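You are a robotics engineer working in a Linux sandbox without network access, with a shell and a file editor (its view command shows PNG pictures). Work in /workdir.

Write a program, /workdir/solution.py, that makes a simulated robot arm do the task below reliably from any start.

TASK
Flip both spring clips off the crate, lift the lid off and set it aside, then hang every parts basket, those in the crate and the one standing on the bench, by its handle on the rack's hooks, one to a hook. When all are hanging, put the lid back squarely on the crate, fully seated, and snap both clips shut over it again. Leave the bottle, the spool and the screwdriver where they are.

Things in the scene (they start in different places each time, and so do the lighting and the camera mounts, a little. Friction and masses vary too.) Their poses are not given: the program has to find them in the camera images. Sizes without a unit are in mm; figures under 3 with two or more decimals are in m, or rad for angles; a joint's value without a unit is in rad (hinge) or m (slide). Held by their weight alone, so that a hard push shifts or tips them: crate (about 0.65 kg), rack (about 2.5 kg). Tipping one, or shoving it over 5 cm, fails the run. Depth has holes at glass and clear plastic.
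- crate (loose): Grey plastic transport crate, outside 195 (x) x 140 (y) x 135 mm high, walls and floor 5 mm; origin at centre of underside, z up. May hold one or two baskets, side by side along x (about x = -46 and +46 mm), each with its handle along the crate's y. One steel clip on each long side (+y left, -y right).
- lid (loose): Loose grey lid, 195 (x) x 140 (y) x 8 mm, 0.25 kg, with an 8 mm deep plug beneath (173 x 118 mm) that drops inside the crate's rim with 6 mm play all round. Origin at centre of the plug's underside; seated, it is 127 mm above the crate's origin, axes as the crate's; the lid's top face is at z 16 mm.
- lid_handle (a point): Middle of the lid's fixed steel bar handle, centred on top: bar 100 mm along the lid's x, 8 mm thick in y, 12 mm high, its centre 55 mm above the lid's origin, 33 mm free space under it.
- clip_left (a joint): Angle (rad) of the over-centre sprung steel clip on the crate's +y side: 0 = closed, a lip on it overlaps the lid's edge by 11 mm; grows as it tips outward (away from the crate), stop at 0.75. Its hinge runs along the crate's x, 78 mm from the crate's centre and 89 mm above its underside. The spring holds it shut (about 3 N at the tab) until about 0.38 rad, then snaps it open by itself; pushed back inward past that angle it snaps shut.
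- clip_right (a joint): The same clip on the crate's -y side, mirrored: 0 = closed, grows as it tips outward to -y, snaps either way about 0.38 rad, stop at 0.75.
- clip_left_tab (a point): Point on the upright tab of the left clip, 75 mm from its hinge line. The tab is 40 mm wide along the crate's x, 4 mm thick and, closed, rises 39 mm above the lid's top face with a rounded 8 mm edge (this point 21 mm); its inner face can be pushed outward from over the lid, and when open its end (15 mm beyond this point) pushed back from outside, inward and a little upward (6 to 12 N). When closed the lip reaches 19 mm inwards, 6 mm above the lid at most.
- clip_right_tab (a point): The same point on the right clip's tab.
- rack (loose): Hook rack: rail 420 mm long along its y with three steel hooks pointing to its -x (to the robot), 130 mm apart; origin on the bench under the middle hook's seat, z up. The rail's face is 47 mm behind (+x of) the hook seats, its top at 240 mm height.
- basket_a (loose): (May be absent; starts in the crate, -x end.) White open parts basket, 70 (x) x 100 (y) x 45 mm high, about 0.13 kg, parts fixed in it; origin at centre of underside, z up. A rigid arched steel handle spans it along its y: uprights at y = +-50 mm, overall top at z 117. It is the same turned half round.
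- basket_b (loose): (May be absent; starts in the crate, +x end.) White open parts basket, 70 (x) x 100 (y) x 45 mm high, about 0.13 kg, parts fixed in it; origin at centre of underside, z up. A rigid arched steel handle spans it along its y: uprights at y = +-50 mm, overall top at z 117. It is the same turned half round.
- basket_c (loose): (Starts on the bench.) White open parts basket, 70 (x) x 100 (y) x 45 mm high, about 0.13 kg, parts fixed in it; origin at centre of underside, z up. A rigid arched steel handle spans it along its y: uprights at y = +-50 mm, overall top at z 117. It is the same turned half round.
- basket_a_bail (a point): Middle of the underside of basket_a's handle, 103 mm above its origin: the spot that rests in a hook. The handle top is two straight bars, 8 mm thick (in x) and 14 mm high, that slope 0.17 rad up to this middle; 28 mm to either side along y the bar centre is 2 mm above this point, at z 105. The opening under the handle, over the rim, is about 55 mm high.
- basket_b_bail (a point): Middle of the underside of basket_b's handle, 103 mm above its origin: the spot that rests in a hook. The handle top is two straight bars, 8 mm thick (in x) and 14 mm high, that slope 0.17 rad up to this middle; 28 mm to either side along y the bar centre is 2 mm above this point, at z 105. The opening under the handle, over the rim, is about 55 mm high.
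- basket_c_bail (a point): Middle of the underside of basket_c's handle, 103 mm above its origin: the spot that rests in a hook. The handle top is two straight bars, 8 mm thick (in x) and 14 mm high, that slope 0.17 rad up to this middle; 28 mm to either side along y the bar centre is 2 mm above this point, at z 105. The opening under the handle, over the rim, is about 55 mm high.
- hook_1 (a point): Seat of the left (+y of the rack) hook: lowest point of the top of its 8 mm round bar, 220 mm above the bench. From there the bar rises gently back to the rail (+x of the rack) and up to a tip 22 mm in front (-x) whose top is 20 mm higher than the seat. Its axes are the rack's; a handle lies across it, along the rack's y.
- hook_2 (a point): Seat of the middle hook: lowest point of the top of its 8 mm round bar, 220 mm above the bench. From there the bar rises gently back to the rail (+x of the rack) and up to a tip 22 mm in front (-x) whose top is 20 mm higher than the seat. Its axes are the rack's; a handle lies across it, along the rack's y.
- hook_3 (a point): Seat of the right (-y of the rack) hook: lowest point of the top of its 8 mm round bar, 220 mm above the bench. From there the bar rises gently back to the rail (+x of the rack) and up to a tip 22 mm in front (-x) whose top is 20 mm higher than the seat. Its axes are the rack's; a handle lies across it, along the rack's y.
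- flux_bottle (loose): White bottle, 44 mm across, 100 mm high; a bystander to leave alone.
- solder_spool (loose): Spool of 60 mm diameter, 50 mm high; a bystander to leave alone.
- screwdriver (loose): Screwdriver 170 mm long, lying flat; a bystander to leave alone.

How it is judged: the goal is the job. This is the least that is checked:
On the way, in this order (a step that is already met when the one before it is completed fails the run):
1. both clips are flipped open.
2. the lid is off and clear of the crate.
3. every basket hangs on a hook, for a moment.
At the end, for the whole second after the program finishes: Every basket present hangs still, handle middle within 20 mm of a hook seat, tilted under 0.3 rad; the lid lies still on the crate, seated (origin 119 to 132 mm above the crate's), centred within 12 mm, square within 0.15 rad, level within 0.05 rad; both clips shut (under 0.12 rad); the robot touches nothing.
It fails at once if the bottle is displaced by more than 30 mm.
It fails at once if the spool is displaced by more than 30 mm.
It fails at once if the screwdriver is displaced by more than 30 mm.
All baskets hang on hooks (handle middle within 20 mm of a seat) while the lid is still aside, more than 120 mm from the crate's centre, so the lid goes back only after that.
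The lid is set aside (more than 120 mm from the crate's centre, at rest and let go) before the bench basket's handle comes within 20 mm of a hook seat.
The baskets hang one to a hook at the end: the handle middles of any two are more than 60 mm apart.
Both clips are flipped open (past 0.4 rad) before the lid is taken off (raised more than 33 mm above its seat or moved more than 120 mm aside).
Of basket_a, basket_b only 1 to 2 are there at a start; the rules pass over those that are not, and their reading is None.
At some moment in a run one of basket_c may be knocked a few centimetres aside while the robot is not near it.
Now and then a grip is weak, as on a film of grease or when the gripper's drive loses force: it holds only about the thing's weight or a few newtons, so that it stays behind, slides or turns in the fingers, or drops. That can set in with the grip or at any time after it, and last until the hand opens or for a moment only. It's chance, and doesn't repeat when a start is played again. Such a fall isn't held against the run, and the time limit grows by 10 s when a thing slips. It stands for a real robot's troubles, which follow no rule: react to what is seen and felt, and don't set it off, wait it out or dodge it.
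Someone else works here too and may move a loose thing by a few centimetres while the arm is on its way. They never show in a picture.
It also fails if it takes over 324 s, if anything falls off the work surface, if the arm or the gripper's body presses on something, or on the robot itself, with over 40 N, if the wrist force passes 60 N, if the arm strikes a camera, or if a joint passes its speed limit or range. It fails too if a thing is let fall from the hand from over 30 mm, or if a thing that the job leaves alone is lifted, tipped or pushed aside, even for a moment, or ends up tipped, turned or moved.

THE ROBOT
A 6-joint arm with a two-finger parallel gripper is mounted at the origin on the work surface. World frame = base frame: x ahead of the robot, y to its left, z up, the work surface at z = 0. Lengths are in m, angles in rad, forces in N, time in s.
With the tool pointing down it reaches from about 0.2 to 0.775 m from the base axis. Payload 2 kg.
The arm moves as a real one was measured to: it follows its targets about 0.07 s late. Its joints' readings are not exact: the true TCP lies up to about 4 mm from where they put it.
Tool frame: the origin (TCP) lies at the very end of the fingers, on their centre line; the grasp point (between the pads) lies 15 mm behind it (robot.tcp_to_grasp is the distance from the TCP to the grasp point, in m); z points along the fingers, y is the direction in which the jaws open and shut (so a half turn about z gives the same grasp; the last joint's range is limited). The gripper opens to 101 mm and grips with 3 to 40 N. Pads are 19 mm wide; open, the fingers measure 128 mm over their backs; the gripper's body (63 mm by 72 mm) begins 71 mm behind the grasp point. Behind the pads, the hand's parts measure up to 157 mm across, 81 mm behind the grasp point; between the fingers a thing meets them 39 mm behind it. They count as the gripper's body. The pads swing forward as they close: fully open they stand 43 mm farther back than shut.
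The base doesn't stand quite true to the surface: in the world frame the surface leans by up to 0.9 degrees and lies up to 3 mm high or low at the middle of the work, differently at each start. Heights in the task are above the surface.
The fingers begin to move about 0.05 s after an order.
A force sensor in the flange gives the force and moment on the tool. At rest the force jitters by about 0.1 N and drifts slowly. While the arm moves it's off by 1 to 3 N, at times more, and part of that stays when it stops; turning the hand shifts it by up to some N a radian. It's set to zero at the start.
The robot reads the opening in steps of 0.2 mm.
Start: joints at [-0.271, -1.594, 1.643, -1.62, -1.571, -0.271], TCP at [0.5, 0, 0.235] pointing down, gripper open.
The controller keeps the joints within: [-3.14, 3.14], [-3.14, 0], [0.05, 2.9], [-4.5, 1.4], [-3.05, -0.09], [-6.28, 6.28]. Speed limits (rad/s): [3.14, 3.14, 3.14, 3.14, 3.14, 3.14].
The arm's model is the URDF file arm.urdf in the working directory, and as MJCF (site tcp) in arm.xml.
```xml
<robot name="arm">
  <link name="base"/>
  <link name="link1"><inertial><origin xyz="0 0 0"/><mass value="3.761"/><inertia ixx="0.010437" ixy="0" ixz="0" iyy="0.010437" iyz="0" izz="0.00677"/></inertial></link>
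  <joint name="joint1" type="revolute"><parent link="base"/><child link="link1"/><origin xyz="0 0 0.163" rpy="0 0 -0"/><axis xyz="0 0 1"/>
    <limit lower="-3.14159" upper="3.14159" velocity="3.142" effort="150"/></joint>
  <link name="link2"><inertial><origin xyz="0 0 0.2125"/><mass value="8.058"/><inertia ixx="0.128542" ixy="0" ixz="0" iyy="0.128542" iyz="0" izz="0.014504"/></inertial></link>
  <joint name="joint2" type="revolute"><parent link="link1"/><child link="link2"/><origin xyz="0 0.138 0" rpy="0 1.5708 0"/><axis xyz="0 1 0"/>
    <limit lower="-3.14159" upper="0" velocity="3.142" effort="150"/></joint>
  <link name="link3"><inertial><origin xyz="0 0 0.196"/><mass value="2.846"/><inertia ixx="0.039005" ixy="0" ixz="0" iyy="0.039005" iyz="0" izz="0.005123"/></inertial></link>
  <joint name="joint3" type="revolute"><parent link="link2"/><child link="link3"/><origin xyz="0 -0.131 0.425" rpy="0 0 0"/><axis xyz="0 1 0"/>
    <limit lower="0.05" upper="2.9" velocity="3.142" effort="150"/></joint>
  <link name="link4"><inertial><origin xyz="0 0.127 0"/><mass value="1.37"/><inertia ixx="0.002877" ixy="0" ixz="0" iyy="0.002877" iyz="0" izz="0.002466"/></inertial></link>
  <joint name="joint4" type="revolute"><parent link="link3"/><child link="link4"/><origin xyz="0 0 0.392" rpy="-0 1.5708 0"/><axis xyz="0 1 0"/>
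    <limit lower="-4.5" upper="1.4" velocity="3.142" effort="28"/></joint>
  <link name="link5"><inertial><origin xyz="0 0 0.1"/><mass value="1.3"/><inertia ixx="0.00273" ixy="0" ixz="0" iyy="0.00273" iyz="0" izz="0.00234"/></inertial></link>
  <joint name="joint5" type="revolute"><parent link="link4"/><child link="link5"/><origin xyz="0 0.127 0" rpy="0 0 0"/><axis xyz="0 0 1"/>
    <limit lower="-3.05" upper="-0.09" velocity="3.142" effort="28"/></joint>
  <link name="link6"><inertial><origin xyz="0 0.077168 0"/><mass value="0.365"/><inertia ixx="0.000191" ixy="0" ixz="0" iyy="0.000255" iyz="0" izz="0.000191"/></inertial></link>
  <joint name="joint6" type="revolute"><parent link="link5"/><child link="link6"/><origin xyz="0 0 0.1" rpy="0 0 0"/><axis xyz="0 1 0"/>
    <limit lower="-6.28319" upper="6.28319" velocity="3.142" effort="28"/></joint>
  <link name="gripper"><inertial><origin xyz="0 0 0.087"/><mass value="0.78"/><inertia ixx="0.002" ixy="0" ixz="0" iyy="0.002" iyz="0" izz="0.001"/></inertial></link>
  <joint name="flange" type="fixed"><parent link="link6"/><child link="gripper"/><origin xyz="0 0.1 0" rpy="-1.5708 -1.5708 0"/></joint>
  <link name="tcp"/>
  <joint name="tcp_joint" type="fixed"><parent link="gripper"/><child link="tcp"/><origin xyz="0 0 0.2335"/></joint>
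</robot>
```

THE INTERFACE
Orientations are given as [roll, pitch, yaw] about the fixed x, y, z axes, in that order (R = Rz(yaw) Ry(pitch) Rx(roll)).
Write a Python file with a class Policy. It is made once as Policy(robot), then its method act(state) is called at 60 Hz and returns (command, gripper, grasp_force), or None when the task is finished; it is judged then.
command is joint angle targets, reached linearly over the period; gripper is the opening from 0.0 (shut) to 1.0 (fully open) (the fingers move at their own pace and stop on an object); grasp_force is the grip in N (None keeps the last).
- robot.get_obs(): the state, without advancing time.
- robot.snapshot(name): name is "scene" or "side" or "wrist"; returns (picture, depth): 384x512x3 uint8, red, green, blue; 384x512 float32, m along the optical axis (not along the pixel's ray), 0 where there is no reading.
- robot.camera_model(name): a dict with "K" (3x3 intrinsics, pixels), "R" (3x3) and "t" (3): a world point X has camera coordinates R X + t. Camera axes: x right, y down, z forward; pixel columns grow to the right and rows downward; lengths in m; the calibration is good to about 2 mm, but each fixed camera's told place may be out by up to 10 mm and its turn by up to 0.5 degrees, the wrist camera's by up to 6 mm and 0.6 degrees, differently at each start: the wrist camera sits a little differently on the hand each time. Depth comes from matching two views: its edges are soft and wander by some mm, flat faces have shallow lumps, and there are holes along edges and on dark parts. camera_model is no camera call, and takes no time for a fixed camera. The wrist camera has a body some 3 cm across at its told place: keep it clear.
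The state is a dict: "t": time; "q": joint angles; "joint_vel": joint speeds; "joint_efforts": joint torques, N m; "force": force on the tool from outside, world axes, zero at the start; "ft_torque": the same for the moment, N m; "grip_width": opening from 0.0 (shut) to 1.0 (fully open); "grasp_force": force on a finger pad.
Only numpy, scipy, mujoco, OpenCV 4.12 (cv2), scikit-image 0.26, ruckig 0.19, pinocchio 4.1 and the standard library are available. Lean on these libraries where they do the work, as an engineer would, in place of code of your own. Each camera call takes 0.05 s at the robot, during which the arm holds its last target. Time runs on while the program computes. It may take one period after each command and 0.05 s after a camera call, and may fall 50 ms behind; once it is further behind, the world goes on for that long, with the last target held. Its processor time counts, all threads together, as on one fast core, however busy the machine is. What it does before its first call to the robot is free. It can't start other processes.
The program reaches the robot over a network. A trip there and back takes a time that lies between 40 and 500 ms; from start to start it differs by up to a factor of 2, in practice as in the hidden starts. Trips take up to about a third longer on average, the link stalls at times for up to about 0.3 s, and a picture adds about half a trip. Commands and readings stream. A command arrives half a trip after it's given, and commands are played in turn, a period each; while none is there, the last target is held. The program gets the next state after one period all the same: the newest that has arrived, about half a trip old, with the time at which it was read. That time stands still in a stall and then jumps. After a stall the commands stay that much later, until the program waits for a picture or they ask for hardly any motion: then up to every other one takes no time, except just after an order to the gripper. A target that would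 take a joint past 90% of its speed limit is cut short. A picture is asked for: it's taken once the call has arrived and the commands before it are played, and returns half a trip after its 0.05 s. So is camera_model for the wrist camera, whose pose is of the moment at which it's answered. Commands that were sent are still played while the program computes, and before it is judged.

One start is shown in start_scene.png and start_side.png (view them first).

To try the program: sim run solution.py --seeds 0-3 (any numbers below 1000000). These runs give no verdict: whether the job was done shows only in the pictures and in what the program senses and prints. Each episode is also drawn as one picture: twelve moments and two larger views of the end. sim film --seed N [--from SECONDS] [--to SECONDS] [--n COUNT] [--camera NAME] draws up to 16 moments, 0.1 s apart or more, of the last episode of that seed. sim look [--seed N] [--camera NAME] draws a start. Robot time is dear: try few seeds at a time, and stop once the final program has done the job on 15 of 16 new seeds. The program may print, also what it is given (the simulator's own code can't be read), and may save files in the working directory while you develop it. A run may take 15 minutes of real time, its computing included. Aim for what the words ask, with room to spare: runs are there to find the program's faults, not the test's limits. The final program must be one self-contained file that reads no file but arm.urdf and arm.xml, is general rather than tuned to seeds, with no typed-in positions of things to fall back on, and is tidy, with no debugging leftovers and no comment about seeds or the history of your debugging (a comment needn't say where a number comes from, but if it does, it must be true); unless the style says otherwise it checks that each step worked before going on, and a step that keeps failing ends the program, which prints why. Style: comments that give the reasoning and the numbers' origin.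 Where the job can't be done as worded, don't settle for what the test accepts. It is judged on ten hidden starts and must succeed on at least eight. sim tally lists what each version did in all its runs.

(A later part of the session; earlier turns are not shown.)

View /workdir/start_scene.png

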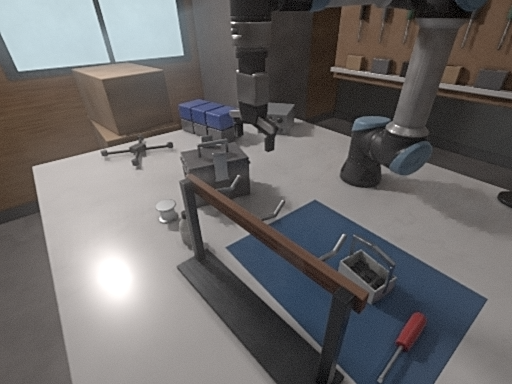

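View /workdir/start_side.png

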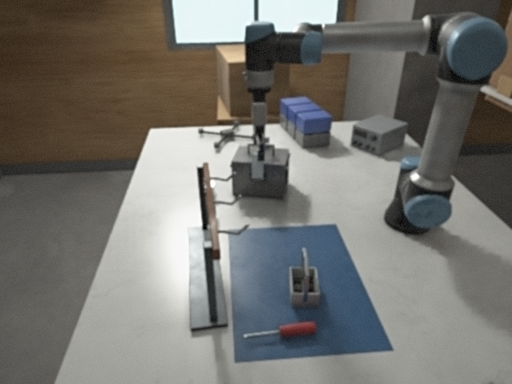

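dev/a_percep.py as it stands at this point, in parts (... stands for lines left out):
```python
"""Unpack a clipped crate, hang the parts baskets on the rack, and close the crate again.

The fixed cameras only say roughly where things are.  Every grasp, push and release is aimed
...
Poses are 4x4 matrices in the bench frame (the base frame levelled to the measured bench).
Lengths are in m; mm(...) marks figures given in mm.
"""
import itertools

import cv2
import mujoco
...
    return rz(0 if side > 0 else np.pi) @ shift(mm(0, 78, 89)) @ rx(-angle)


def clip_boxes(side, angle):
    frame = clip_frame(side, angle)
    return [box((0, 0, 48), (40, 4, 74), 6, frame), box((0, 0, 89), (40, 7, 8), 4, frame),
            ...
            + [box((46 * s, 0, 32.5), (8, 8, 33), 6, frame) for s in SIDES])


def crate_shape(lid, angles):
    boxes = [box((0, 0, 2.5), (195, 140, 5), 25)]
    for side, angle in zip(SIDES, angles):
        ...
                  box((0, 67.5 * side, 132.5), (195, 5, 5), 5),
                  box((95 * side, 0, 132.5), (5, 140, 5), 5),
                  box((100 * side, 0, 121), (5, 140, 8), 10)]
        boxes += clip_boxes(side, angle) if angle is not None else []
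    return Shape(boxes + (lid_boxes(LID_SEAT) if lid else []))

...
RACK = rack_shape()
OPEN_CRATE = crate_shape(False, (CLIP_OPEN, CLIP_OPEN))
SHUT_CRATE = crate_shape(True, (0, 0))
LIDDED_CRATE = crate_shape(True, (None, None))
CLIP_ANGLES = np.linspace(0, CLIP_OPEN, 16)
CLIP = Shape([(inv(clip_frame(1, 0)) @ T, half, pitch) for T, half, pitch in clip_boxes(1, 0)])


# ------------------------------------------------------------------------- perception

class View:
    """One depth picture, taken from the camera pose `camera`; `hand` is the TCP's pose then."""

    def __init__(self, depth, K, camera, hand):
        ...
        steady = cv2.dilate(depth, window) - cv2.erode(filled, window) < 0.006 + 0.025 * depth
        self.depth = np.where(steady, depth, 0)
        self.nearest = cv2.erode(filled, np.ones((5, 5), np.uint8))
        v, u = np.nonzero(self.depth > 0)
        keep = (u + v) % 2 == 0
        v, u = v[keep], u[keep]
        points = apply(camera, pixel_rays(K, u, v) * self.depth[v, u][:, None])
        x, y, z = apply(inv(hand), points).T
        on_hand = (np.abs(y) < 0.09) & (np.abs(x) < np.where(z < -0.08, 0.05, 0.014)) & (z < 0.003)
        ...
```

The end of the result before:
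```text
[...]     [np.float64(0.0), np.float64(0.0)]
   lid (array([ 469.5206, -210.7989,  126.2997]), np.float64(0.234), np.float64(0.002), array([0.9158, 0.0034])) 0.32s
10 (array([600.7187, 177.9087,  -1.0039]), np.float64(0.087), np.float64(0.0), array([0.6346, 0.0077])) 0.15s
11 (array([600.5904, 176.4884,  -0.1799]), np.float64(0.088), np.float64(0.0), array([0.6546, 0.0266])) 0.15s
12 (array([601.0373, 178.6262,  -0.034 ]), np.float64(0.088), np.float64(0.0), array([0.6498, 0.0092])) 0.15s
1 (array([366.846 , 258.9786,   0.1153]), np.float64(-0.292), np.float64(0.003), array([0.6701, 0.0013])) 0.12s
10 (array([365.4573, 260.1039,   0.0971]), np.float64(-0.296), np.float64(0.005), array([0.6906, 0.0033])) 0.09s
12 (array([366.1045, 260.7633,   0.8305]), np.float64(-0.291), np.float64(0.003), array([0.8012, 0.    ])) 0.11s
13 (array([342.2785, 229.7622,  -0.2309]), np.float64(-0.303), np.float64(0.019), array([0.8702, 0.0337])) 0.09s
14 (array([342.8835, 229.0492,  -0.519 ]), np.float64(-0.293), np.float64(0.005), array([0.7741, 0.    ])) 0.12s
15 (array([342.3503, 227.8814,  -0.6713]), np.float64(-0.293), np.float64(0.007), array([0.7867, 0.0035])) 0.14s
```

```bash
cd /workdir; python - <<'E'
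s=open('dev/a_percep.py').read()
s=s.replace("""        v, u = np.nonzero(self.depth > 0)
        keep = (u + v) % 2 == 0
        v, u = v[keep], u[keep]
""","""        # Outlines say most about a pose: keep all their pixels, and a quarter of the others.
        keep = cv2.dilate(depth, np.ones((7, 7), np.uint8)) - depth > 0.015 + 0.025 * depth
        keep[::2, ::2] = True
        v, u = np.nonzero(keep & (self.depth > 0))
""")
s=s.replace("import itertools\n","import functools\nimport itertools\nfrom dataclasses import dataclass\n")
s=s.replace("def crate_shape(","@functools.cache\ndef crate_shape(")
s=s.replace("""LIDDED_CRATE = crate_shape(True, (None, None))
""","")
s=s.replace("clip_boxes(side, angle) if angle is not None else []","clip_boxes(side, angle)")
s=s.replace("""

# ------------------------------------------------------------------------- perception
""","""
JAW_GAP = 0.030  # opening on the way to a handle: 11 mm spare each side, yet it fits in the crate
FINGER = 0.0135  # from a pad to its finger's back
HAND = Shape([box((0, 22 * s, -16), (20, 14, 32), 10) for s in SIDES]
             + [box((0, 0, -39), (16, 70, 16), 10), box((0, 0, -67), (22, 86, 42), 15),
                box((0, 0, -160), (63, 72, 148), 25), box((75, 10, -174), (85, 50, 45), 25),
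                box((0, 0, -300), (100, 100, 134), 40)])


# ------------------------------------------------------------------------- perception
""")
open('dev/a_percep.py','w').write(s)
E
cat > dev/b_task.py <<'E'


# ----------------------------------------------------------------------------- the arm

class Hitch(Exception):
    """A step did not work; it may be tried again."""


class Bump(Hitch):
    """The hand met an unexpected force and has gone back to where its move began."""


class GiveUp(Exception):
    """The job cannot be finished."""


class Arm:
    """Kinematics in the bench frame."""

    def __init__(self):
        self.model = mujoco.MjModel.from_xml_path("arm.xml")
        self.data = mujoco.MjData(self.model)
        self.bench = np.eye(4)  # the bench frame in the base frame

    def in_base(self, q):
        self.data.qpos[:] = q
        mujoco.mj_kinematics(self.model, self.data)
        T = shift(self.data.site_xpos[0])
        T[:3, :3] = self.data.site_xmat[0].reshape(3, 3)
        return T

    def tcp(self, q):
        return inv(self.bench) @ self.in_base(q)

    def solve(self, T, q):
        """The joints nearest to q that reach T well inside their ranges, or None."""
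        goal, q, J = self.bench @ T, q.copy(), np.zeros((6, 6))
        low, high = self.model.jnt_range.T
        for _ in range(25):
            now = self.in_base(q)
            error = np.r_[goal[:3, 3] - now[:3, 3], Rotation.from_matrix(goal[:3, :3] @ now[:3, :3].T).as_rotvec()]
            if norm(error) < 1e-5:
                return q if np.all((q > low + 0.1) & (q < high - 0.1)) else None
            mujoco.mj_comPos(self.model, self.data)
            mujoco.mj_jacSite(self.model, self.data, J[:3], J[3:], 0)
            q += np.clip(np.linalg.solve(J.T @ J + 1e-6 * np.eye(6), J.T @ error), -0.4, 0.4)
        return None

    def plan(self, q, goals, steps=16):
        """A joint spline over 0..1 through the goals, its length and its angle; None if out of reach.

        Yaw and tilt are blended apart, and yaw never wraps, so the last joint cannot wind up.
        """
        knots = np.array([np.r_[T[:3, 3], yaw_of(T @ DOWN), swing_of(-T[:3, 2])] for T in [self.tcp(q), *goals]])
        legs = np.diff(knots, axis=0)
        lengths, angles = norm(legs[:, :3], axis=1), norm(legs[:, 3:], axis=1)
        along = np.r_[0, np.cumsum(lengths + 0.1 * angles + 1e-6)]
        stations = np.linspace(0, 1, steps + 1)
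        joints = [q]
        for s in stations[1:]:
            k = np.array([np.interp(s * along[-1], along, column) for column in knots.T])
            joints.append(self.solve(shift(k[:3]) @ turn(k[4:]) @ rz(k[3]) @ DOWN, joints[-1]))
            if joints[-1] is None:
                return None
        return CubicSpline(stations, joints), lengths.sum(), angles.sum()


# ------------------------------------------------------------------ things and grasps

PAD_DEPTH = shift(mm(0, 0, 13))  # the fingertips reach this far past the middle of what they hold
# A basket is held 24 mm off its middle, which leaves 10 mm between the pads and the hook; the
# middle is on the camera's side.  The lid is held over its centre of mass.
BASKET_BAR = shift(mm(0, -24, 105.5)) @ rz(np.pi / 2) @ DOWN
BASKET_UPRIGHT = shift(mm(0, -50, 70)) @ DOWN
LID_BAR = shift(mm(0, 0, 55)) @ DOWN
PITCHES = (0, 0.4, -0.4, 0.8, -0.8, 1.1, -1.1)


def odd_grasps(holds):
    """Every way to take these holds: pads lie flat at any pitch about the jaws' axis."""
    return [rz(end) @ hold @ rz(flip) @ ry(pitch) @ PAD_DEPTH for pitch, hold, end, flip
            in itertools.product(PITCHES, holds, (0, np.pi), (0, np.pi))]


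@dataclass(eq=False)
class Thing:
    name: str
    shape: Shape
    grasp: np.ndarray   # the usual grasp: the TCP in the thing's frame
    odd_grasps: list    # for when it has fallen awkwardly
    pose: np.ndarray
    lost: bool = False  # it fell, so `pose` only says where to start looking
    hook: int | None = None


def new_lid(pose):
    return Thing("lid", LID, LID_BAR @ PAD_DEPTH, odd_grasps([LID_BAR]), pose)


def new_basket(name, pose):
    return Thing(name, BASKET, BASKET_BAR @ PAD_DEPTH, odd_grasps([BASKET_BAR, BASKET_UPRIGHT]), pose)


def tumbles():
    """Rotations about 0.35 rad apart, for a half-turn symmetric thing tilted by up to 1.75 rad."""
    swings = [np.zeros(3)]
    for tilt in np.arange(1, 6) * 0.35:
        for a in np.linspace(0, 2 * np.pi, round(2 * np.pi * np.sin(tilt) / 0.35), endpoint=False):
            swings.append(tilt * np.array([np.cos(a), np.sin(a), 0]))
    return [turn(swing) @ rz(yaw) for swing in swings for yaw in np.arange(9) * np.pi / 9]


def from_segment(points, a, b):
    """Distances, seen from above, of the points from the segment a-b."""
    offset, span = points[:, :2] - a[:2], b[:2] - a[:2]
    share = np.clip(offset @ span / max(span @ span, 1e-9), 0, 1)
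    return norm(offset - share[:, None] * span, axis=1)


def without_specks(points):
    if len(points) < 8:
        return points[:0]
    return points[cKDTree(points).query(points, k=[6])[0][:, 0] < 0.012]


# ---------------------------------------------------------------------------- the job

FREE, CARRY, NEAR, TOUCH = 0.30, 0.18, 0.06, 0.025  # mean speeds, m/s
TRAVEL_Z = 0.29       # fingertips 50 mm over the rail, the tallest thing in reach
SURVEY_Z = 0.36
HOVER = 0.05          # for the last look before a grasp: fingertips about 30 mm over the handle
BUMP_FORCE = 15.0     # N; the sensor's own error stays under about 5 N within one move
GRIP_FORCE = 22.0     # N; some ten times the weights
STROKE = 0.101
RELEASE_GAP = 0.002   # things are let go this far above their support: what the camera is good to
STANDOFF = 0.095      # a basket this far before the hooks passes those that hang by 25 mm
HOOK_CLEARANCE = 0.032  # bail over the seat: 12 mm above the hook's tip, the rim 18 mm below its bar


class Policy:
    """The job is written as generators; each `yield` is one control period."""

    def __init__(self, robot):
        self.robot, self.arm = robot, Arm()
        self.state = self.q = self.job = None
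        self.opening = 0.0
        self.K = self.mount = None
        self.crate = self.rack = self.lid = None
        self.clips = (0, 0)
        self.baskets = []
        self.ground = self.clutter = None
        self.held = self.in_hand = None
        self.held_width = 0.0

    def act(self, state):
        self.state = state
        if self.job is None:
            self.q, self.job = np.array(state["q"]), self.run()
        try:
            next(self.job)
        except StopIteration:
            return None
        except GiveUp as reason:
            self.say(f"giving up: {reason}")
            return None
        return self.q, self.opening / STROKE, GRIP_FORCE

    def say(self, text):
        print(f"[{self.state['t']:5.1f} s] {text}")

    def run(self):
        yield from self.persist("survey", self.survey)
        yield from self.persist("open the clips", self.set_clips, CLIP_OPEN)
        yield from self.persist("set the lid aside", self.remove_lid)
        yield from self.persist("look into the crate", self.find_crate_baskets)
        yield from self.hang_all()
        yield from self.persist("close the crate", self.close_crate, tries=7)
        yield from self.hang_all()
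        self.say(f"done: {len(self.baskets)} baskets hang, the lid is seated and both clips are shut")

    def persist(self, name, step, *args, tries=5):
        """Run a step until its own checks pass."""
        for _ in range(tries):
            try:
                yield from self.free_hand()
                yield from step(*args)
                self.say(f"{name}: ok")
                return
            except Hitch as hitch:
                self.say(f"{name}: {hitch}")
        raise GiveUp(f"could not {name} in {tries} tries")

    # -- moving

    @property
    def hand(self):
        return self.arm.tcp(self.q)

    @property
    def width(self):
        return self.state["grip_width"] * STROKE

    def wait(self, seconds):
        for _ in range(round(seconds * RATE)):
            yield

    def move(self, *goals, speed=FREE):
        """A minimum-jerk move.  It backs off from a bump, and brakes when the load is gone."""
        plan = self.arm.plan(self.q, goals)
        if plan is None:
            raise Hitch("a pose is out of reach")
        path, length, angle = plan
        if length < 0.0003 and angle < 0.003:
            return
        # Minimum jerk peaks at 1.875 times the mean speed: joints stay under 2 of their 3.14 rad/s.
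        # The root term keeps short moves gentle.
        joint_time = 1.875 * np.abs(path(np.linspace(0, 1, 17), 1)).max() / 2.0
        duration = max(0.3, length / speed, np.sqrt(length / speed * 0.8), joint_time, angle / (5 * speed))
        baseline = np.array(self.state["force"])
        u, pace, trouble = 0.0, 1.0, None
        while u < 1 if pace > 0 else u > 0:
            if trouble is None and norm(self.state["force"] - baseline) > BUMP_FORCE:
                trouble = Bump("unexpected force on the hand")
            elif trouble is None and self.load_gone():
                trouble = self.drop()
            if trouble is not None:
                pace = max(pace - 0.12, -1)
                if pace <= 0 and not isinstance(trouble, Bump):
                    break
            u = np.clip(u + pace / (duration * RATE), 0, 1)
            self.q = path(u ** 3 * (10 - 15 * u + 6 * u * u))
            yield
        if trouble is not None:
            raise trouble

    def travel(self, goal, height=TRAVEL_Z):
        """Take the empty hand over everything to the goal."""
        if self.hand[2, 3] < height - 0.005:
            yield from self.move(at_height(self.hand, height))
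        if goal[2, 3] < height:
            yield from self.move(at_height(goal, height))
        yield from self.move(goal)

    def set_jaws(self, opening):
        """Open or shut the empty jaws, and wait for the reading to follow."""
        self.opening = opening
        for _ in range(4 * RATE):
            if abs(self.width - opening) < 0.002:
                return
            yield
        raise Hitch("the jaws are blocked")

    # -- seeing

    def picture(self):
        """The wrist camera's depth, once the arm has caught up with its target."""
        yield from self.wait(0.25)
        depth = self.robot.snapshot("wrist")[1]
        self.state = self.robot.get_obs()
        return depth, np.array(self.state["q"])

    def wrist_view(self, depth, q):
        hand = self.arm.tcp(q)
        return View(depth, self.K, hand @ self.mount, hand)

    def look(self):
        return self.wrist_view(*(yield from self.picture()))

    def camera(self, name):
        told = self.robot.camera_model(name)
        T = shift(told["t"])
        T[:3, :3] = told["R"]
        return np.array(told["K"]), inv(self.arm.bench) @ inv(T)

    def overhead(self, point, yaw, height=SURVEY_Z):
        """The hand pose whose camera has the point in the part of its picture clear of the fingers."""
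        ahead = 0.096 - np.tan(0.36) * (height + 0.174 - point[2])
        pose = shift([point[0], point[1], height]) @ rz(yaw) @ shift([-ahead, 0, 0]) @ DOWN
        radius = norm(pose[:2, 3])
        pose[:2, 3] *= np.clip(radius, 0.28, 0.7) / radius
        return pose

    def known(self, *but):
        """(shape, pose) of all that is in a known place."""
        things = [t for t in [self.lid, *self.baskets] if t not in but and not t.lost and t is not self.held]
        return [(crate_shape(False, self.clips), self.crate), (RACK, self.rack)] + [(t.shape, t.pose) for t in things]

    def obstacles(self, *but):
        return np.vstack([self.clutter] + [apply(T, shape.samples) for shape, T in self.known(*but)])

    def others_removed(self, view, thing):
        """The view's points without the other things, after following a shifted crate or rack."""
        for name, shape in (("crate", crate_shape(False, self.clips)), ("rack", RACK)):
            seen, through = view.support(shape, getattr(self, name))
            if through > 0.03 + 0.1 * seen:
                found = fit_near(shape, view, view.things(), getattr(self, name), upright=True, least=0.1)
                if found is not None:
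                    setattr(self, name, found)
        return view.things(*self.known(thing))

    def survey(self):
        """Calibrate the wrist camera on the fingers and the bench, and find the things."""
        yield from self.set_jaws(0.0)
        self.arm.bench = np.eye(4)
        shots = [(yield from self.picture())]
        self.K, camera = self.camera("wrist")
        self.mount = inv(self.hand) @ camera
        self.mount = shift(-finger_offset(shots[0][0], self.K, self.mount)) @ self.mount

        fixed = [View(self.robot.snapshot(name)[1], *self.camera(name), self.hand) for name in ("scene", "side")]
        start = self.hand
        self.crate = facing(self.find_on_bench("crate", SHUT_CRATE, fixed, np.pi), 0)
        self.rack = self.find_on_bench("rack", RACK, fixed, 2 * np.pi, (SHUT_CRATE, self.crate))
        basket = self.find_on_bench("bench basket", BASKET, fixed, np.pi, (SHUT_CRATE, self.crate), (RACK, self.rack))
        self.lid, self.baskets = new_lid(self.crate @ LID_SEAT), [new_basket("bench basket", basket)]

        self.opening = STROKE
        between = (basket[:3, 3] + self.rack[:3, 3]) / 2
        for point, yaw in ((between, np.pi / 2), (self.crate[:3, 3], yaw_of(self.crate))):
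            yield from self.travel(self.overhead(point, yaw))
            shots.append((yield from self.picture()))
        self.arm.bench, tilt = fit_bench([(self.wrist_view(d, q).points, self.arm.tcp(q)) for d, q in shots])
        self.mount = tilt @ self.mount
        views = [self.wrist_view(*shot) for shot in shots]

        def sharpened(name, shape, view, rough):
            found = fit_near(shape, view, view.things(), at_height(levelled(rough), 0), upright=True, least=0.1)
            if found is None:
                raise Hitch(f"the wrist camera does not see the {name}")
            return found

        rough = [(SHUT_CRATE, self.crate), (RACK, self.rack), (BASKET, basket), (HAND, start)]
        self.rack = sharpened("rack", RACK, views[1], self.rack)
        self.crate = sharpened("crate", SHUT_CRATE, views[2], self.crate)
        self.baskets[0].pose = at_height(basket, 0)
        self.lid.pose = self.crate @ LID_SEAT
        self.map_bench(fixed, views, rough)

    def find_on_bench(self, name, shape, views, period, *known):
        """Search all of the bench that the hand can reach ahead of the base."""
        rotations = [rz(a) for a in np.arange(-period / 2, period / 2, 0.1)]
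        for view in views:
            points = view.things(*known)
            starts = search(shape, view, points, rotations, np.array([0.48, 0, 0]), (0.3, 0.6, 0.008), 0.008, 4)
            found = best_fit(shape, view, points, starts, True, 0.3)
            if found is not None:
                return found
        raise Hitch(f"the fixed cameras do not see the {name}")

    def map_bench(self, fixed, wrist, things):
        """Note where bare bench was seen, and the clutter: whatever stands there and is not ours."""
        points = np.vstack([apply(inv(self.arm.bench), v.points) for v in fixed] + [v.points for v in wrist])
        points = points[(norm(points[:, :2], axis=1) < 0.85) & (np.abs(points[:, 2] - 0.1) < 0.12)]
        tall = points[:, 2] > 0.016  # above what the fixed cameras' place may be out by
        self.ground, points = points[~tall], points[tall]
        for shape, T in things + self.known():
            points = points[~shape.near(T, points, 0.025)]
        self.clutter = thinned(without_specks(points), 4000)

    def free_spot(self, thing, near, yaw, margin):
        """An upright pose on bare bench close to `near`, off the baskets' way if it is for the lid."""
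        cell, half = 0.01, 90

        def cells(points):
            return tuple(np.clip(np.round(points[..., :2] / cell).astype(int) + half, 0, 2 * half).T)

        bare = np.zeros((2 * half + 1,) * 2, bool)
        bare[cells(self.ground)] = True
        bare = ndimage.binary_closing(bare, iterations=2)
        bare[cells(self.obstacles(thing))] = False
        room = ndimage.distance_transform_edt(bare) * cell
        spots = np.array([(x, y, 0) for x in np.arange(0.1, 0.65, 0.01) for y in np.arange(-0.6, 0.6, 0.01)])
        spots = spots[np.abs(norm(spots, axis=1) - 0.47) < 0.16]  # the hand works freely at 0.31 to 0.63 m
        footprint = apply(rz(yaw), thinned(thing.shape.samples, 250))
        spots = spots[room[cells(spots[:, None] + footprint)].min(axis=0) >= margin]
        if len(spots) == 0:
            raise GiveUp(f"no room on the bench for the {thing.name}")
        cost = norm(spots[:, :2] - near[:2], axis=1)
        if thing is self.lid:
            front = apply(self.rack, np.array([-STANDOFF, 0, 0]))
            cost += 3 * np.maximum(0.22 - from_segment(spots, self.crate[:3, 3], front), 0)
        return at_height(shift(spots[cost.argmin()]) @ rz(yaw), self.crate[2, 3])

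    # -- the clips and the lid

    def inspect_crate(self):
        """With the lid on: measure the lid, the clips and, from the clips, the crate under it."""
        above = self.crate @ shift(mm(-10, 0, 235)) @ DOWN
        yield from self.travel(above, 0.23 if gap_between(self.hand, above) < 0.2 else TRAVEL_Z)
        view = yield from self.look()
        lid = fit_near(LID, view, view.things(), self.lid.pose, least=0.3)
        if lid is None:
            self.lid.lost = True
            raise Hitch("the lid is not where it was")
        self.lid.pose = facing(lid, yaw_of(self.crate))
        crate = at_height(levelled(self.lid.pose), self.crate[2, 3])
        angles = [clip_angle(view, crate, side) for side in SIDES]
        if None in angles:
            raise Hitch("the clips are not beside the lid")
        self.clips = tuple(CLIP_OPEN if angle > CLIP_OPEN / 2 else 0 for angle in angles)
        points = view.things((LID, lid))
        crate = refine(crate_shape(False, self.clips), crate, points, view.eye, True, 3000)
        self.crate = at_height(crate, self.crate[2, 3])
        return [clip_angle(view, self.crate, side) for side in SIDES]

    def lid_seated(self):
        """A plug caught on the rim lifts that side by 8 mm: the middle by 4 mm, with 0.04 rad of tilt."""
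        error = inv(self.crate @ LID_SEAT) @ self.lid.pose
        return abs(error[2, 3]) < 0.003 and tilt_of(error) < 0.02 and norm(error[:2, 3]) < 0.012

    def set_clips(self, wanted):
        self.opening = 0.0
        for _ in range(6):
            angles = yield from self.inspect_crate()
            if wanted == 0 and not self.lid_seated():
                raise Hitch("the lid is not seated")
            wrong = [side for side, angle in zip(SIDES, angles) if angle is None or abs(angle - wanted) > 0.11]
            if not wrong:
                return
            yield from self.set_jaws(0.0)
            yield from self.flip_clip(wrong[0], wanted)
        raise Hitch("a clip does not stay")

    def flip_clip(self, side, wanted):
        """Push the tab past its 0.38 rad dead point with the back of the shut fingers.

        The fingers follow the tab's arc, so they do not rub on it and drag the light crate along.
        """
        def tips(angle, radius, outward, down):
            y, z = 0.078 + radius * np.sin(angle) + outward, 0.089 + radius * np.cos(angle) - down
            return self.crate @ shift([0, side * y, z]) @ DOWN

        if wanted == CLIP_OPEN:  # fingertips on the inner face, at least 7 mm over the swinging lip
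            arc = [tips(a, 0.080, -0.002 - FINGER, 0) for a in np.linspace(0, 0.52, 5)]
            start = tips(0, 0.080, -0.016 - FINGER, 0)
        else:  # the tab's round end on the pad's back, 12 mm above the fingertips
            arc = [tips(a, 0.089, 0.004 + FINGER, 0.012) for a in np.linspace(CLIP_OPEN, 0.2, 5)]
            start = tips(CLIP_OPEN, 0.089, 0.016 + FINGER, 0.012)
        yield from self.move(at_height(start, 0.21))
        yield from self.move(start, speed=NEAR)
        yield from self.move(*arc, speed=0.035)
        yield from self.move(at_height(self.hand, 0.23))

    def lid_over_crate(self):
        return norm((self.lid.pose - self.crate)[:2, 3]) < 0.16 or self.lid.pose[2, 3] > 0.01

    def remove_lid(self):
        if not self.lid.lost and self.lid_seated() and self.clips != (CLIP_OPEN, CLIP_OPEN):
            yield from self.set_clips(CLIP_OPEN)
        if self.lid.lost or self.lid_over_crate():
            yield from self.take(self.lid)
            yield from self.set_aside()
        yield from self.locate(self.lid)
        if self.lid_over_crate() or tilt_of(self.lid.pose) > 0.1:
            raise Hitch("the lid does not lie flat beside the crate")

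    def inspect_open_crate(self):
        self.opening = STROKE
        yield from self.travel(self.overhead(apply(self.crate, mm(0, 0, 135)), yaw_of(self.crate), 0.26), 0.25)
        view = yield from self.look()
        shape = crate_shape(False, self.clips)
        crate = fit_near(shape, view, view.things((LID, self.lid.pose)), self.crate, upright=True)
        if crate is None:
            raise Hitch("the crate is not where it was")
        self.crate = crate
        return view

    def find_crate_baskets(self):
        view = yield from self.inspect_open_crate()
        points = view.things(*self.known())
        found = []
        for name, x in (("first crate basket", -46), ("second crate basket", 46)):
            slot = self.crate @ shift(mm(x, 0, 5))
            pose = fit_near(BASKET, view, points, slot, upright=True, reach=0.02)
            if pose is not None:
                found.append(new_basket(name, pose))
        inside = np.abs(apply(inv(self.crate), points) - mm(0, 0, 75)) < mm(82, 55, 55)
        left = points[inside.all(axis=1)]
        for basket in found:
            left = left[~BASKET.near(basket.pose, left, 0.012)]
        if not found or len(without_specks(left)) > 150:
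            raise Hitch("cannot make out the crate's contents")
        self.baskets += found

    def close_crate(self):
        if self.lid.lost or not self.lid_seated():
            yield from self.replace_lid()
        yield from self.set_clips(0)

    def replace_lid(self):
        if not self.lid.lost and self.lid_over_crate():
            yield from self.set_clips(CLIP_OPEN)
        yield from self.take(self.lid)
        seat = facing(self.crate @ LID_SEAT, yaw_of(self.lid.pose))
        yield from self.carry(raised(seat, 0.045))
        # The lid hides the crate from here on, but the open clips show on both sides of it.
        for height in (0.02, 0.0):
            view = yield from self.look()
            if self.measure_load(view)[1] > 0.15:
                raise Hitch("the lid has turned in the fingers")
            points = view.things((LID, self.lid.pose))
            crate = fit_near(crate_shape(False, self.clips), view, points, self.crate, upright=True, least=0.02)
            if crate is None:
                raise Hitch("the crate is not under the lid")
            self.crate = at_height(crate, self.crate[2, 3])
            seat = facing(self.crate @ LID_SEAT, yaw_of(self.lid.pose))
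            yield from self.bring(at_height(seat, self.lid.pose[2, 3]), NEAR)
            yield from self.bring(raised(seat, height + RELEASE_GAP), NEAR if height else 0.012)
        yield from self.release(seat)

    # -- taking and putting down

    def grasp_for(self, thing):
        """The usual grasp, from the side that needs the least turning later on."""
        yaw = yaw_of(self.crate) if thing is self.lid else yaw_of(self.rack)
        thing.pose = facing(thing.pose, yaw)
        return thing.pose @ thing.grasp

    def clearance(self, hand, obstacles):
        """Room around the hand at this pose and on its way in along its own axis."""
        if apply(hand, HAND.samples)[:, 2].min() < 0.006:
            return 0.0
        local = apply(inv(hand), obstacles)
        local = local[np.all((local > HAND.lo - [0.02, 0.02, 0.1]) & (local < HAND.hi + 0.02), axis=1)]
        way = np.vstack([local + [0, 0, back] for back in (0, 0.02, 0.045, 0.07, 0.1)])
        return HAND.distance(way).min(initial=0.02)

    def within_easy_reach(self, thing):
        grasp = self.grasp_for(thing)
        return (tilt_of(thing.pose) < 0.35 and self.clearance(grasp, self.obstacles(thing)) > 0.002
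                and self.arm.plan(self.q, [grasp], 4) is not None)

    def locate(self, thing):
        """Find the thing from above: where it was, or else anywhere around, in any attitude."""
        self.opening = STROKE
        centre = apply(thing.pose, (thing.shape.lo + thing.shape.hi) / 2)
        centre[2] = min(centre[2], 0.1)
        for yaw, height in ((0, 0.30), (np.pi / 2, 0.38), (-np.pi / 2, 0.44)):
            yield from self.travel(self.overhead(centre, yaw, height))
            yield from self.set_jaws(STROKE)
            view = yield from self.look()
            points = self.others_removed(view, thing)
            found = None if thing.lost else fit_near(thing.shape, view, points, thing.pose, least=0.3)
            if found is None:
                reach = (height - 0.14, height - 0.14, 0.07)
                starts = search(thing.shape, view, points, tumbles(), np.r_[centre[:2], 0.07], reach, 0.01, 10)
                found = best_fit(thing.shape, view, points, starts, False, 0.3)
            if found is not None:
                thing.pose, thing.lost = found, False
                return
        thing.lost = True
        raise Hitch(f"cannot find the {thing.name}")

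    def close_in(self, thing, grasp):
        """Hover over the grasp until a fresh picture agrees with the aim; then go in and grip."""
        back = shift([0, 0, -HOVER])
        for _ in range(4):
            aim = thing.pose @ grasp
            yield from self.move(aim @ back, speed=CARRY)
            yield from self.set_jaws(JAW_GAP)
            view = yield from self.look()
            found = fit_near(thing.shape, view, self.others_removed(view, thing), thing.pose, least=0.15)
            if found is None:
                thing.lost = True
                yield from self.move(aim @ back @ back)
                raise Hitch(f"the {thing.name} is not where it was")
            thing.pose = found
            if gap_between(found @ grasp, aim) < 0.008 and angle_between(found @ grasp, aim) < 0.1:
                break
            if self.clearance(found @ grasp, self.obstacles(thing)) < 0.002:
                raise Hitch(f"the {thing.name} has been moved into a tight spot")
        else:
            raise Hitch(f"the {thing.name} does not keep still")
        aim = thing.pose @ grasp
        yield from self.move(aim @ back, speed=NEAR)
        yield from self.move(aim, speed=0.04)
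        self.opening = 0.0
        for _ in range(3 * RATE):
            if self.width < 0.002 or (self.width < 0.012 and self.state["grasp_force"] > GRIP_FORCE / 2):
                break
            yield
        yield from self.wait(0.2)
        if not 0.002 < self.width < 0.012:
            yield from self.release(thing.pose, thing)
            raise Hitch(f"missed the {thing.name}'s handle")
        self.held, self.in_hand, self.held_width = thing, inv(grasp), self.width
        resting = thing.pose
        # A look after the first 15 mm shows whether it came along as it should.
        yield from self.move(raised(aim, 0.015), speed=NEAR)
        slid, turned = self.measure_load((yield from self.look()))
        if slid > 0.005 or turned > 0.1:
            yield from self.move(raised(aim, 0.002), speed=NEAR)
            yield from self.release(resting)
            raise Hitch(f"the {thing.name} slipped in the fingers")

    def take(self, thing):
        """End with the thing in the usual grasp, just off its support."""
        if thing.lost or not self.within_easy_reach(thing):
            yield from self.locate(thing)
            if not self.within_easy_reach(thing):
                yield from self.stand_up(thing)
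        self.opening = JAW_GAP
        hover = self.grasp_for(thing) @ shift([0, 0, -HOVER])
        if gap_between(self.hand, hover) > 0.06:
            yield from self.travel(hover)
        yield from self.close_in(thing, thing.grasp)

    def stand_up(self, thing):
        """Take a fallen or hemmed-in thing any way that fits, and stand it on bare bench."""
        self.say(f"the {thing.name} lies awkwardly (tilt {tilt_of(thing.pose):.2f} rad): standing it up")
        obstacles = self.obstacles(thing)
        body = thing.shape.samples[thing.shape.samples[:, 2] < (0.02 if thing is self.lid else 0.046)]
        obstacles = np.vstack([obstacles, apply(thing.pose, body)])
        spot = self.spot_for(thing, yaw_of(thing.pose))
        options = []
        for grasp in thing.odd_grasps:
            before, after = thing.pose @ grasp, spot @ grasp
            lean = max(tilt_of(before @ DOWN), tilt_of(after @ DOWN))
            if lean < 1.0 and (room := self.clearance(before, obstacles)) > 0.002:
                if self.arm.plan(self.q, [before, raised(before, 0.1), after]) is not None:
                    options.append((lean - 30 * min(room, 0.012), len(options), grasp))
        if not options:
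            raise Hitch(f"no way to get hold of the {thing.name}")
        grasp = min(options)[2]
        self.opening = JAW_GAP
        yield from self.travel(thing.pose @ grasp @ shift([0, 0, -2 * HOVER]))
        yield from self.close_in(thing, grasp)
        yield from self.put_down(spot)

    def load_gone(self):
        return self.held is not None and self.width < self.held_width / 2

    def drop(self):
        """Note that the load has left the fingers, and where."""
        thing, self.held = self.held, None
        thing.pose, thing.lost = self.arm.tcp(self.state["q"]) @ self.in_hand, True
        return Hitch(f"the {thing.name} slipped out of the fingers")

    def measure_load(self, view):
        """Measure how the load sits in the hand; returns how far it has slid and turned."""
        if self.load_gone():
            raise self.drop()
        thing, hand = self.held, self.hand
        points = view.things(*self.known())
        expected = hand @ self.in_hand
        found = best_fit(thing.shape, view, points, [expected], False, 0.3)
        if found is None:  # between flat pads it can only slide, and pivot about the jaws' axis
            pivots = [hand @ inv(PAD_DEPTH) @ shift([0, 0, z]) @ ry(a) @ PAD_DEPTH @ self.in_hand
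                      for a in np.linspace(-0.6, 0.6, 7) for z in (0, 0.012)]
            found = best_fit(thing.shape, view, points, pivots, False, 0.2)
        if found is None:
            thing.pose = expected
            raise Hitch(f"cannot make out the {thing.name} in the hand")
        before, self.in_hand, thing.pose = self.in_hand, inv(hand) @ found, found
        pads = inv(PAD_DEPTH)
        return gap_between(inv(before) @ pads, inv(self.in_hand) @ pads), angle_between(before, self.in_hand)

    def bring(self, pose, speed):
        """Move the load itself to the pose."""
        yield from self.move(pose @ inv(self.in_hand), speed=speed)
        self.held.pose = pose

    def carry(self, goal):
        """Carry the load to over the goal, no higher than needed: a slip then does least harm."""
        thing = self.held
        thing.pose = self.hand @ self.in_hand
        body = apply(thing.pose, thing.shape.samples)
        by_rack = apply(inv(self.rack), body)
        if np.abs(by_rack[:, 1]).min() < 0.23 and (overhang := by_rack[:, 0].max() + STANDOFF - 0.04) > 0.003:
            yield from self.bring(shift(-overhang * self.rack[:3, 0]) @ thing.pose, NEAR)
        obstacles = self.obstacles()
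        obstacles = obstacles[~self.on_rack(obstacles)]
        radius = norm(thing.shape.hi[:2]) + 0.015
        tallest = obstacles[from_segment(obstacles, thing.pose[:3, 3], goal[:3, 3]) < radius, 2].max(initial=0)
        sag = thing.pose[2, 3] - body[:, 2].min()
        height = max(tallest + 0.015 + sag, thing.pose[2, 3])
        yield from self.bring(at_height(thing.pose, height), 0.12)
        if self.measure_load((yield from self.look()))[0] > 0.003:
            yield from self.bring(at_height(thing.pose, height), NEAR)
        corner = apply(inv(self.rack), thing.pose[:3, 3])
        if thing is not self.lid and corner[0] > 0.01 - STANDOFF:  # get in front of the rack before passing it
            yield from self.bring(shift(-(corner[0] + STANDOFF) * self.rack[:3, 0]) @ thing.pose, CARRY)
        yield from self.bring(at_height(goal, height), CARRY)
        yield from self.bring(goal, 0.12)

    def on_rack(self, points):
        return np.all(np.abs(apply(inv(self.rack), points) - mm(45, 0, 130)) < mm(90, 220, 135), axis=1)

    def spot_for(self, thing, yaw):
        if thing is self.lid:
            return self.free_spot(thing, thing.pose[:3, 3], yaw + wrap(yaw_of(self.crate) - yaw, np.pi), 0.035)
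        return self.free_spot(thing, thing.pose[:3, 3], yaw, 0.07)

    def put_down(self, spot):
        yield from self.carry(raised(spot, 0.025))
        view = yield from self.look()
        self.measure_load(view)
        around = view.points[(norm(view.points[:, :2] - spot[:2, 3], axis=1) < 0.16) & (np.abs(view.points[:, 2]) < 0.006)]
        if len(around) > 200:
            spot = at_height(spot, np.median(around[:, 2]))
        yield from self.bring(raised(spot, RELEASE_GAP), TOUCH)
        yield from self.release(spot)

    def set_aside(self):
        self.held.pose = self.hand @ self.in_hand
        yield from self.put_down(self.spot_for(self.held, yaw_of(self.held.pose)))

    def release(self, pose, thing=None):
        (thing or self.held).pose, self.held = pose, None
        yield from self.wait(0.15)
        yield from self.set_jaws(JAW_GAP)
        yield from self.move(self.hand @ shift([0, 0, -HOVER]), speed=0.12)

    def free_hand(self):
        """Before a step begins, put down whatever a failed one has left in the hand."""
        if self.held is not None:
            yield from self.set_aside()

    # -- the baskets

    def hook_under(self, pose):
        """The hook on whose seat a basket at this pose hangs, or None."""
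        gaps = norm(apply(self.rack, np.array(HOOK_SEATS)) - apply(pose, BAIL), axis=1)
        return int(gaps.argmin()) if gaps.min() < 0.014 and tilt_of(pose) < 0.25 else None

    def hang_all(self):
        for _ in range(4):
            if all(basket.hook is not None for basket in self.baskets):
                yield from self.persist("look over the rack", self.check_rack)
            waiting = [basket for basket in self.baskets if basket.hook is None]
            if not waiting:
                return
            for basket in waiting:
                yield from self.persist(f"hang the {basket.name}", self.hang, basket, tries=7)
        raise GiveUp("the baskets do not stay on their hooks")

    def check_rack(self):
        """See from above whether each basket that was hung still hangs."""
        self.opening = STROKE
        yield from self.travel(self.overhead(apply(self.rack, mm(0, 0, 200)), yaw_of(self.rack), 0.38))
        view = yield from self.look()
        self.measure_rack(view)
        for basket in self.baskets:
            self.check_hanging(view, basket)

    def measure_rack(self, view):
        things = [(BASKET, basket.pose) for basket in self.baskets if not basket.lost]
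        rack = fit_near(RACK, view, view.things(*things), self.rack, upright=True, least=0.1, reach=0.055)
        if rack is None:
            raise Hitch("the rack is not where it was")
        for basket in self.baskets:
            if basket.hook is not None:
                basket.pose = rack @ inv(self.rack) @ basket.pose
        self.rack = rack

    def check_hanging(self, view, basket):
        found = fit_near(BASKET, view, view.things(*self.known(basket)), basket.pose, reach=0.02)
        basket.hook = None if found is None else self.hook_under(found)
        basket.pose, basket.lost = basket.pose if found is None else found, basket.hook is None

    def hang(self, basket):
        if basket.lost:
            yield from self.locate(basket)
            basket.hook = self.hook_under(basket.pose)
            if basket.hook is not None:
                return
        yield from self.take(basket)
        # The hooks far from the crate are filled first, so no load has to pass a hanging basket.
        taken = [other.hook for other in self.baskets]
        hook = max((h for h in range(3) if h not in taken),
                   key=lambda h: norm(apply(self.rack, HOOK_SEATS[h]) - self.crate[:3, 3]))

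        def bail_at(x, z):
            """The load's pose that has its bail at (x, z) from the seat, with the hand upright."""
            pose = self.rack @ rz(np.pi / 2) @ DOWN @ self.in_hand
            return shift(apply(self.rack, HOOK_SEATS[hook] + [x, 0, z]) - apply(pose, BAIL)) @ pose

        yield from self.carry(bail_at(-STANDOFF, HOOK_CLEARANCE))
        for _ in range(3):
            view = yield from self.look()
            self.measure_load(view)
            self.measure_rack(view)
            bail = apply(self.in_hand, BAIL)
            if tilt_of(basket.pose) > 0.5 or bail[0] < 0.018:
                raise Hitch("the basket has slipped too far in the fingers to go on a hook")
            before = basket.pose
            yield from self.bring(bail_at(-STANDOFF, HOOK_CLEARANCE), NEAR)
            if gap_between(before, basket.pose) < 0.01:
                break
        try:
            # A handle 8 mm thick comes to rest 3 mm behind and 2 mm above the bottom of the hook's vee.
            yield from self.bring(bail_at(0.004, HOOK_CLEARANCE), 0.08)
            yield from self.bring(bail_at(0.004, 0.002 + RELEASE_GAP), 0.035)
        except Bump:
            yield from self.bring(bail_at(-STANDOFF, HOOK_CLEARANCE), NEAR)
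            raise
        yield from self.release(self.rack @ shift(HOOK_SEATS[hook] - BAIL))
        self.check_hanging((yield from self.look()), basket)
        if basket.hook is None:
            raise Hitch("the basket does not hang")
E
cat > dev/c_log.py <<'E'


# ======== development logging (not part of the solution)
import pickle, time, os, traceback, sys
_Base = Policy
class Policy(_Base):
    def __init__(s, robot):
        s.shots=[]; s.log=[]; s.notes=[]
        outer=s
        class R:
            def __getattr__(_, n): return getattr(robot, n)
            def snapshot(_, n):
                r=robot.snapshot(n); st=robot.get_obs()
                f=sys._getframe(); names=[]
                while f: names.append(f.f_code.co_name); f=f.f_back
                outer.shots.append(dict(n=n,rgb=r[0],d=r[1],t=st['t'],q=st['q'],cam=robot.camera_model(n) if n!='wrist' else None,where=names[1:6],
                    K=outer.K,mount=outer.mount,bench=outer.arm.bench,crate=outer.crate,rack=outer.rack,clips=outer.clips,in_hand=outer.in_hand,held=outer.held and outer.held.name,
                    things={t.name:(t.pose,t.lost) for t in [outer.lid,*outer.baskets] if t}))
                return r
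        super().__init__(R())
    def measure_load(s, view):
        r=super().measure_load(view); s.say('   load slid %.1f turned %.3f'%(r[0]*1e3,r[1])); return r
    def inspect_crate(s):
        r=yield from super().inspect_crate()
        e=inv(s.crate@LID_SEAT)@s.lid.pose
        s.say('   clips %s crate %s %.3f lid err %s yaw %.3f tilt %.3f'%(np.array(r),np.round(s.crate[:3,3]*1e3,1),yaw_of(s.crate),np.round(e[:3,3]*1e3,1),yaw_of(e),tilt_of(e))); return r
    def check_hanging(s, view, b):
        super().check_hanging(view,b); s.say('   %s hook %s bail %s tilt %.2f rack %s %.3f'%(b.name,b.hook,np.round(apply(inv(s.rack)@b.pose,BAIL)*1e3,1),tilt_of(b.pose),np.round(s.rack[:3,3]*1e3,1),yaw_of(s.rack)))
    def act(s, st):
        try: r=super().act(st)
        except Exception: traceback.print_exc(file=sys.stdout); r=None
        s.log.append((st['t'],np.array(st['q']),s.q.copy(),np.array(st['force']),st['grip_width'],st['grasp_force'],s.opening))
        if r is None:
            fn='/workdir/data/run_%d.pkl'%(time.time()*10%1e7)
            pickle.dump(dict(shots=s.shots,log=s.log,clutter=s.clutter,ground=s.ground),open(fn,'wb')); print(fn)
        return r
E
cat > dev/mk.sh <<'E'
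cd /workdir; cat dev/a_percep.py dev/b_task.py > solution.py; cat solution.py dev/c_log.py > dev/logged.py
E
sh dev/mk.sh; OMP_NUM_THREADS=1 python dev/t1.py 2>&1 | tail -22;  sim run dev/logged.py --seeds 1
```

```text
   lid (array([ 466.6477, -210.8727,  126.2092]), np.float64(0.245), np.float64(0.002), array([0.859, 0.   ])) 0.31s
5 (array([ 468.1101, -212.3352,   -0.8159]), np.float64(0.244), np.float64(0.0), array([0.6171, 0.    ])) 0.17s
    [np.float64(0.0), np.float64(0.0)]
   lid (array([ 469.12  , -211.9133,  126.1902]), np.float64(0.236), np.float64(0.001), array([0.8081, 0.    ])) 0.23s
6 (array([ 470.2185, -212.9393,   -0.6174]), np.float64(0.241), np.float64(0.0), array([0.5109, 0.    ])) 0.17s
    [np.float64(0.0), np.float64(0.0)]
   lid (array([ 470.3428, -213.0492,  126.4209]), np.float64(0.241), np.float64(0.001), array([0.9278, 0.    ])) 0.25s
7 (array([ 469.9805, -211.0493,   -0.7611]), np.float64(0.242), np.float64(0.0), array([0.4949, 0.    ])) 0.17s
    [np.float64(0.0), np.float64(0.0)]
   lid (array([ 470.1086, -211.0304,  126.2364]), np.float64(0.246), np.float64(0.001), array([0.945, 0.   ])) 0.24s
8 (array([ 468.9726, -211.756 ,   -0.7667]), np.float64(0.243), np.float64(0.0), array([0.6448, 0.    ])) 0.18s
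    [np.float64(0.0), np.float64(0.0)]
   lid (array([ 469.259 , -210.8045,  126.2571]), np.float64(0.241), np.float64(0.001), array([0.9259, 0.    ])) 0.26s
10 (array([600.698 , 177.8355,  -0.971 ]), np.float64(0.087), np.float64(0.0), array([0.6327, 0.0077])) 0.15s
11 (array([600.537 , 176.4015,  -0.2518]), np.float64(0.087), np.float64(0.0), array([0.6594, 0.0217])) 0.16s
12 (array([601.0022, 178.6389,  -0.1211]), np.float64(0.088), np.float64(0.0), array([0.6475, 0.0092])) 0.16s
1 (array([366.9312, 259.0665,  -0.1148]), np.float64(-0.292), np.float64(0.005), array([0.6718, 0.0013])) 0.10s
10 (array([365.2849, 259.8676,  -0.288 ]), np.float64(-0.296), np.float64(0.009), array([0.6906, 0.0016])) 0.08s
12 (array([365.9811, 260.773 ,   0.5776]), np.float64(-0.29), np.float64(0.004), array([0.7994, 0.    ])) 0.09s
13 (array([341.7038, 229.5709,  -0.4258]), np.float64(-0.299), np.float64(0.025), array([0.8702, 0.024 ])) 0.08s
14 (array([342.5406, 229.116 ,  -0.7444]), np.float64(-0.296), np.float64(0.01), array([0.7704, 0.    ])) 0.11s
15 (array([342.5538, 227.7594,  -0.9126]), np.float64(-0.294), np.float64(0.008), array([0.7727, 0.0035])) 0.13s
seed 1: ran (126.43 s, 5.6 s of it while the program computed)
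  peaks (forces smoothed over 0.04 s; joint_speed as a share of its limit): {'wrist_N': 35.03, 'joint_speed': 0.63}; upsets: ['basket_c knocked at 35.0 s']
  printed:
    [  7.4 s] survey: ok
    [  9.2 s]    clips [0. 0.] crate [ 4.694e+02 -2.124e+02 -1.000e-01] 0.244 lid err [ 0.6  0.5 -0.6] yaw 0.004 tilt 0.001
    [ 13.7 s]    clips [0.75 0.  ] crate [ 4.693e+02 -2.125e+02 -1.000e-01] 0.246 lid err [ 0.6  0.9 -0.6] yaw -0.004 tilt 0.001
    [ 18.1 s]    clips [0.75 0.75] crate [ 4.687e+02 -2.125e+02 -1.000e-01] 0.243 lid err [ 1.2  1.  -0.7] yaw -0.010 tilt 0.001
    [ 18.1 s] open the clips: ok
    [ 22.8 s]    load slid 0.6 turned 0.006
    [ 24.0 s]    load slid 0.1 turned 0.002
    [ 27.5 s]    load slid 0.1 turned 0.002
    [ 31.4 s] set the lid aside: ok
    [ 33.0 s] look into the crate: ok
    [ 41.0 s]    load slid 0.5 turned 0.006
    [ 42.0 s]    load slid 0.1 turned 0.002
    [ 44.7 s]    load slid 0.1 turned 0.003
    [ 49.1 s]    bench basket hook 0 bail [  4.  129.4 222.6] tilt 0.05 rack [ 6.002e+02  1.755e+02 -4.000e-01] 0.086
    [ 49.1 s] hang the bench basket: ok
    [ 56.0 s]    load slid 0.4 turned 0.008
    [ 58.0 s]    load slid 0.2 turned 0.003
    [ 61.4 s]    load slid 0.1 turned 0.003
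    [ 65.7 s]    first crate basket hook 1 bail [  3.9  -0.  222. ] tilt 0.04 rack [ 6.015e+02  1.762e+02 -5.000e-01] 0.088
    [ 65.7 s] hang the first crate basket: ok
    [ 72.1 s]    load slid 3.1 turned 0.184
    [ 74.0 s] hang the second crate basket: the second crate basket slipped in the fingers
    [ 79.3 s]    load slid 0.3 turned 0.004
    [ 81.3 s]    load slid 0.1 turned 0.001
    [ 83.8 s]    load slid 0.3 turned 0.002
    [ 88.2 s]    second crate basket hook 2 bail [   3.9 -130.   222.3] tilt 0.05 rack [ 6.024e+02  1.762e+02 -6.000e-01] 0.091
    [ 88.2 s] hang the second crate basket: ok
    [ 90.9 s]    bench basket hook 0 bail [  4.  128.1 222.3] tilt 0.05 rack [6.000e+02 1.781e+02 1.000e-01] 0.087
    [ 90.9 s]    first crate basket hook 1 bail [  3.9  -1.  221.6] tilt 0.05 rack [6.000e+02 1.781e+02 1.000e-01] 0.087
    [ 90.9 s]    second crate basket hook 2 bail [   4.  -131.5  222. ] tilt 0.05 rack [6.000e+02 1.781e+02 1.000e-01] 0.087
    [ 90.9 s] look over the rack: ok
    [ 99.8 s]    load slid 0.7 turned 0.001
    [101.8 s]    load slid 0.1 turned 0.001
    [104.4 s]    load slid 0.1 turned 0.007
    [106.1 s]    load slid 0.0 turned 0.003
    [110.6 s]    clips [0.75 0.75] crate [ 468.6 -212.5   -0.5] 0.242 lid err [ 1.4  0.8 -0.2] yaw -0.012 tilt 0.001
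    [116.0 s]    clips [0.   0.75] crate [ 469.1 -212.3   -0.5] 0.238 lid err [ 1.1  0.7 -0.2] yaw -0.009 tilt 0.001
    [121.3 s]    clips [0. 0.] crate [ 469.5 -212.2   -0.5] 0.242 lid err [ 0.6  0.5 -0.2] yaw -0.009 tilt 0.001
    [121.3 s] close the crate: ok
    [124.5 s]    bench basket hook 0 bail [  4.  128.  222.4] tilt 0.05 rack [6.001e+02 1.781e+02 1.000e-01] 0.087
    [124.5 s]    first crate basket hook 1 bail [  3.7  -0.6 221.7] tilt 0.05 rack [6.001e+02 1.781e+02 1.000e-01] 0.087
    [124.5 s]    second crate basket hook 2 bail [   3.9 -131.4  221.9] tilt 0.06 rack [6.001e+02 1.781e+02 1.000e-01] 0.087
    [124.5 s] look over the rack: ok
    [124.5 s] done: 3 baskets hang, the lid is seated and both clips are shut
    /workdir/data/run_2203133.pkl
seed 1 drawn, picture: /workdir/pics/film_3_1.png
1 run
```

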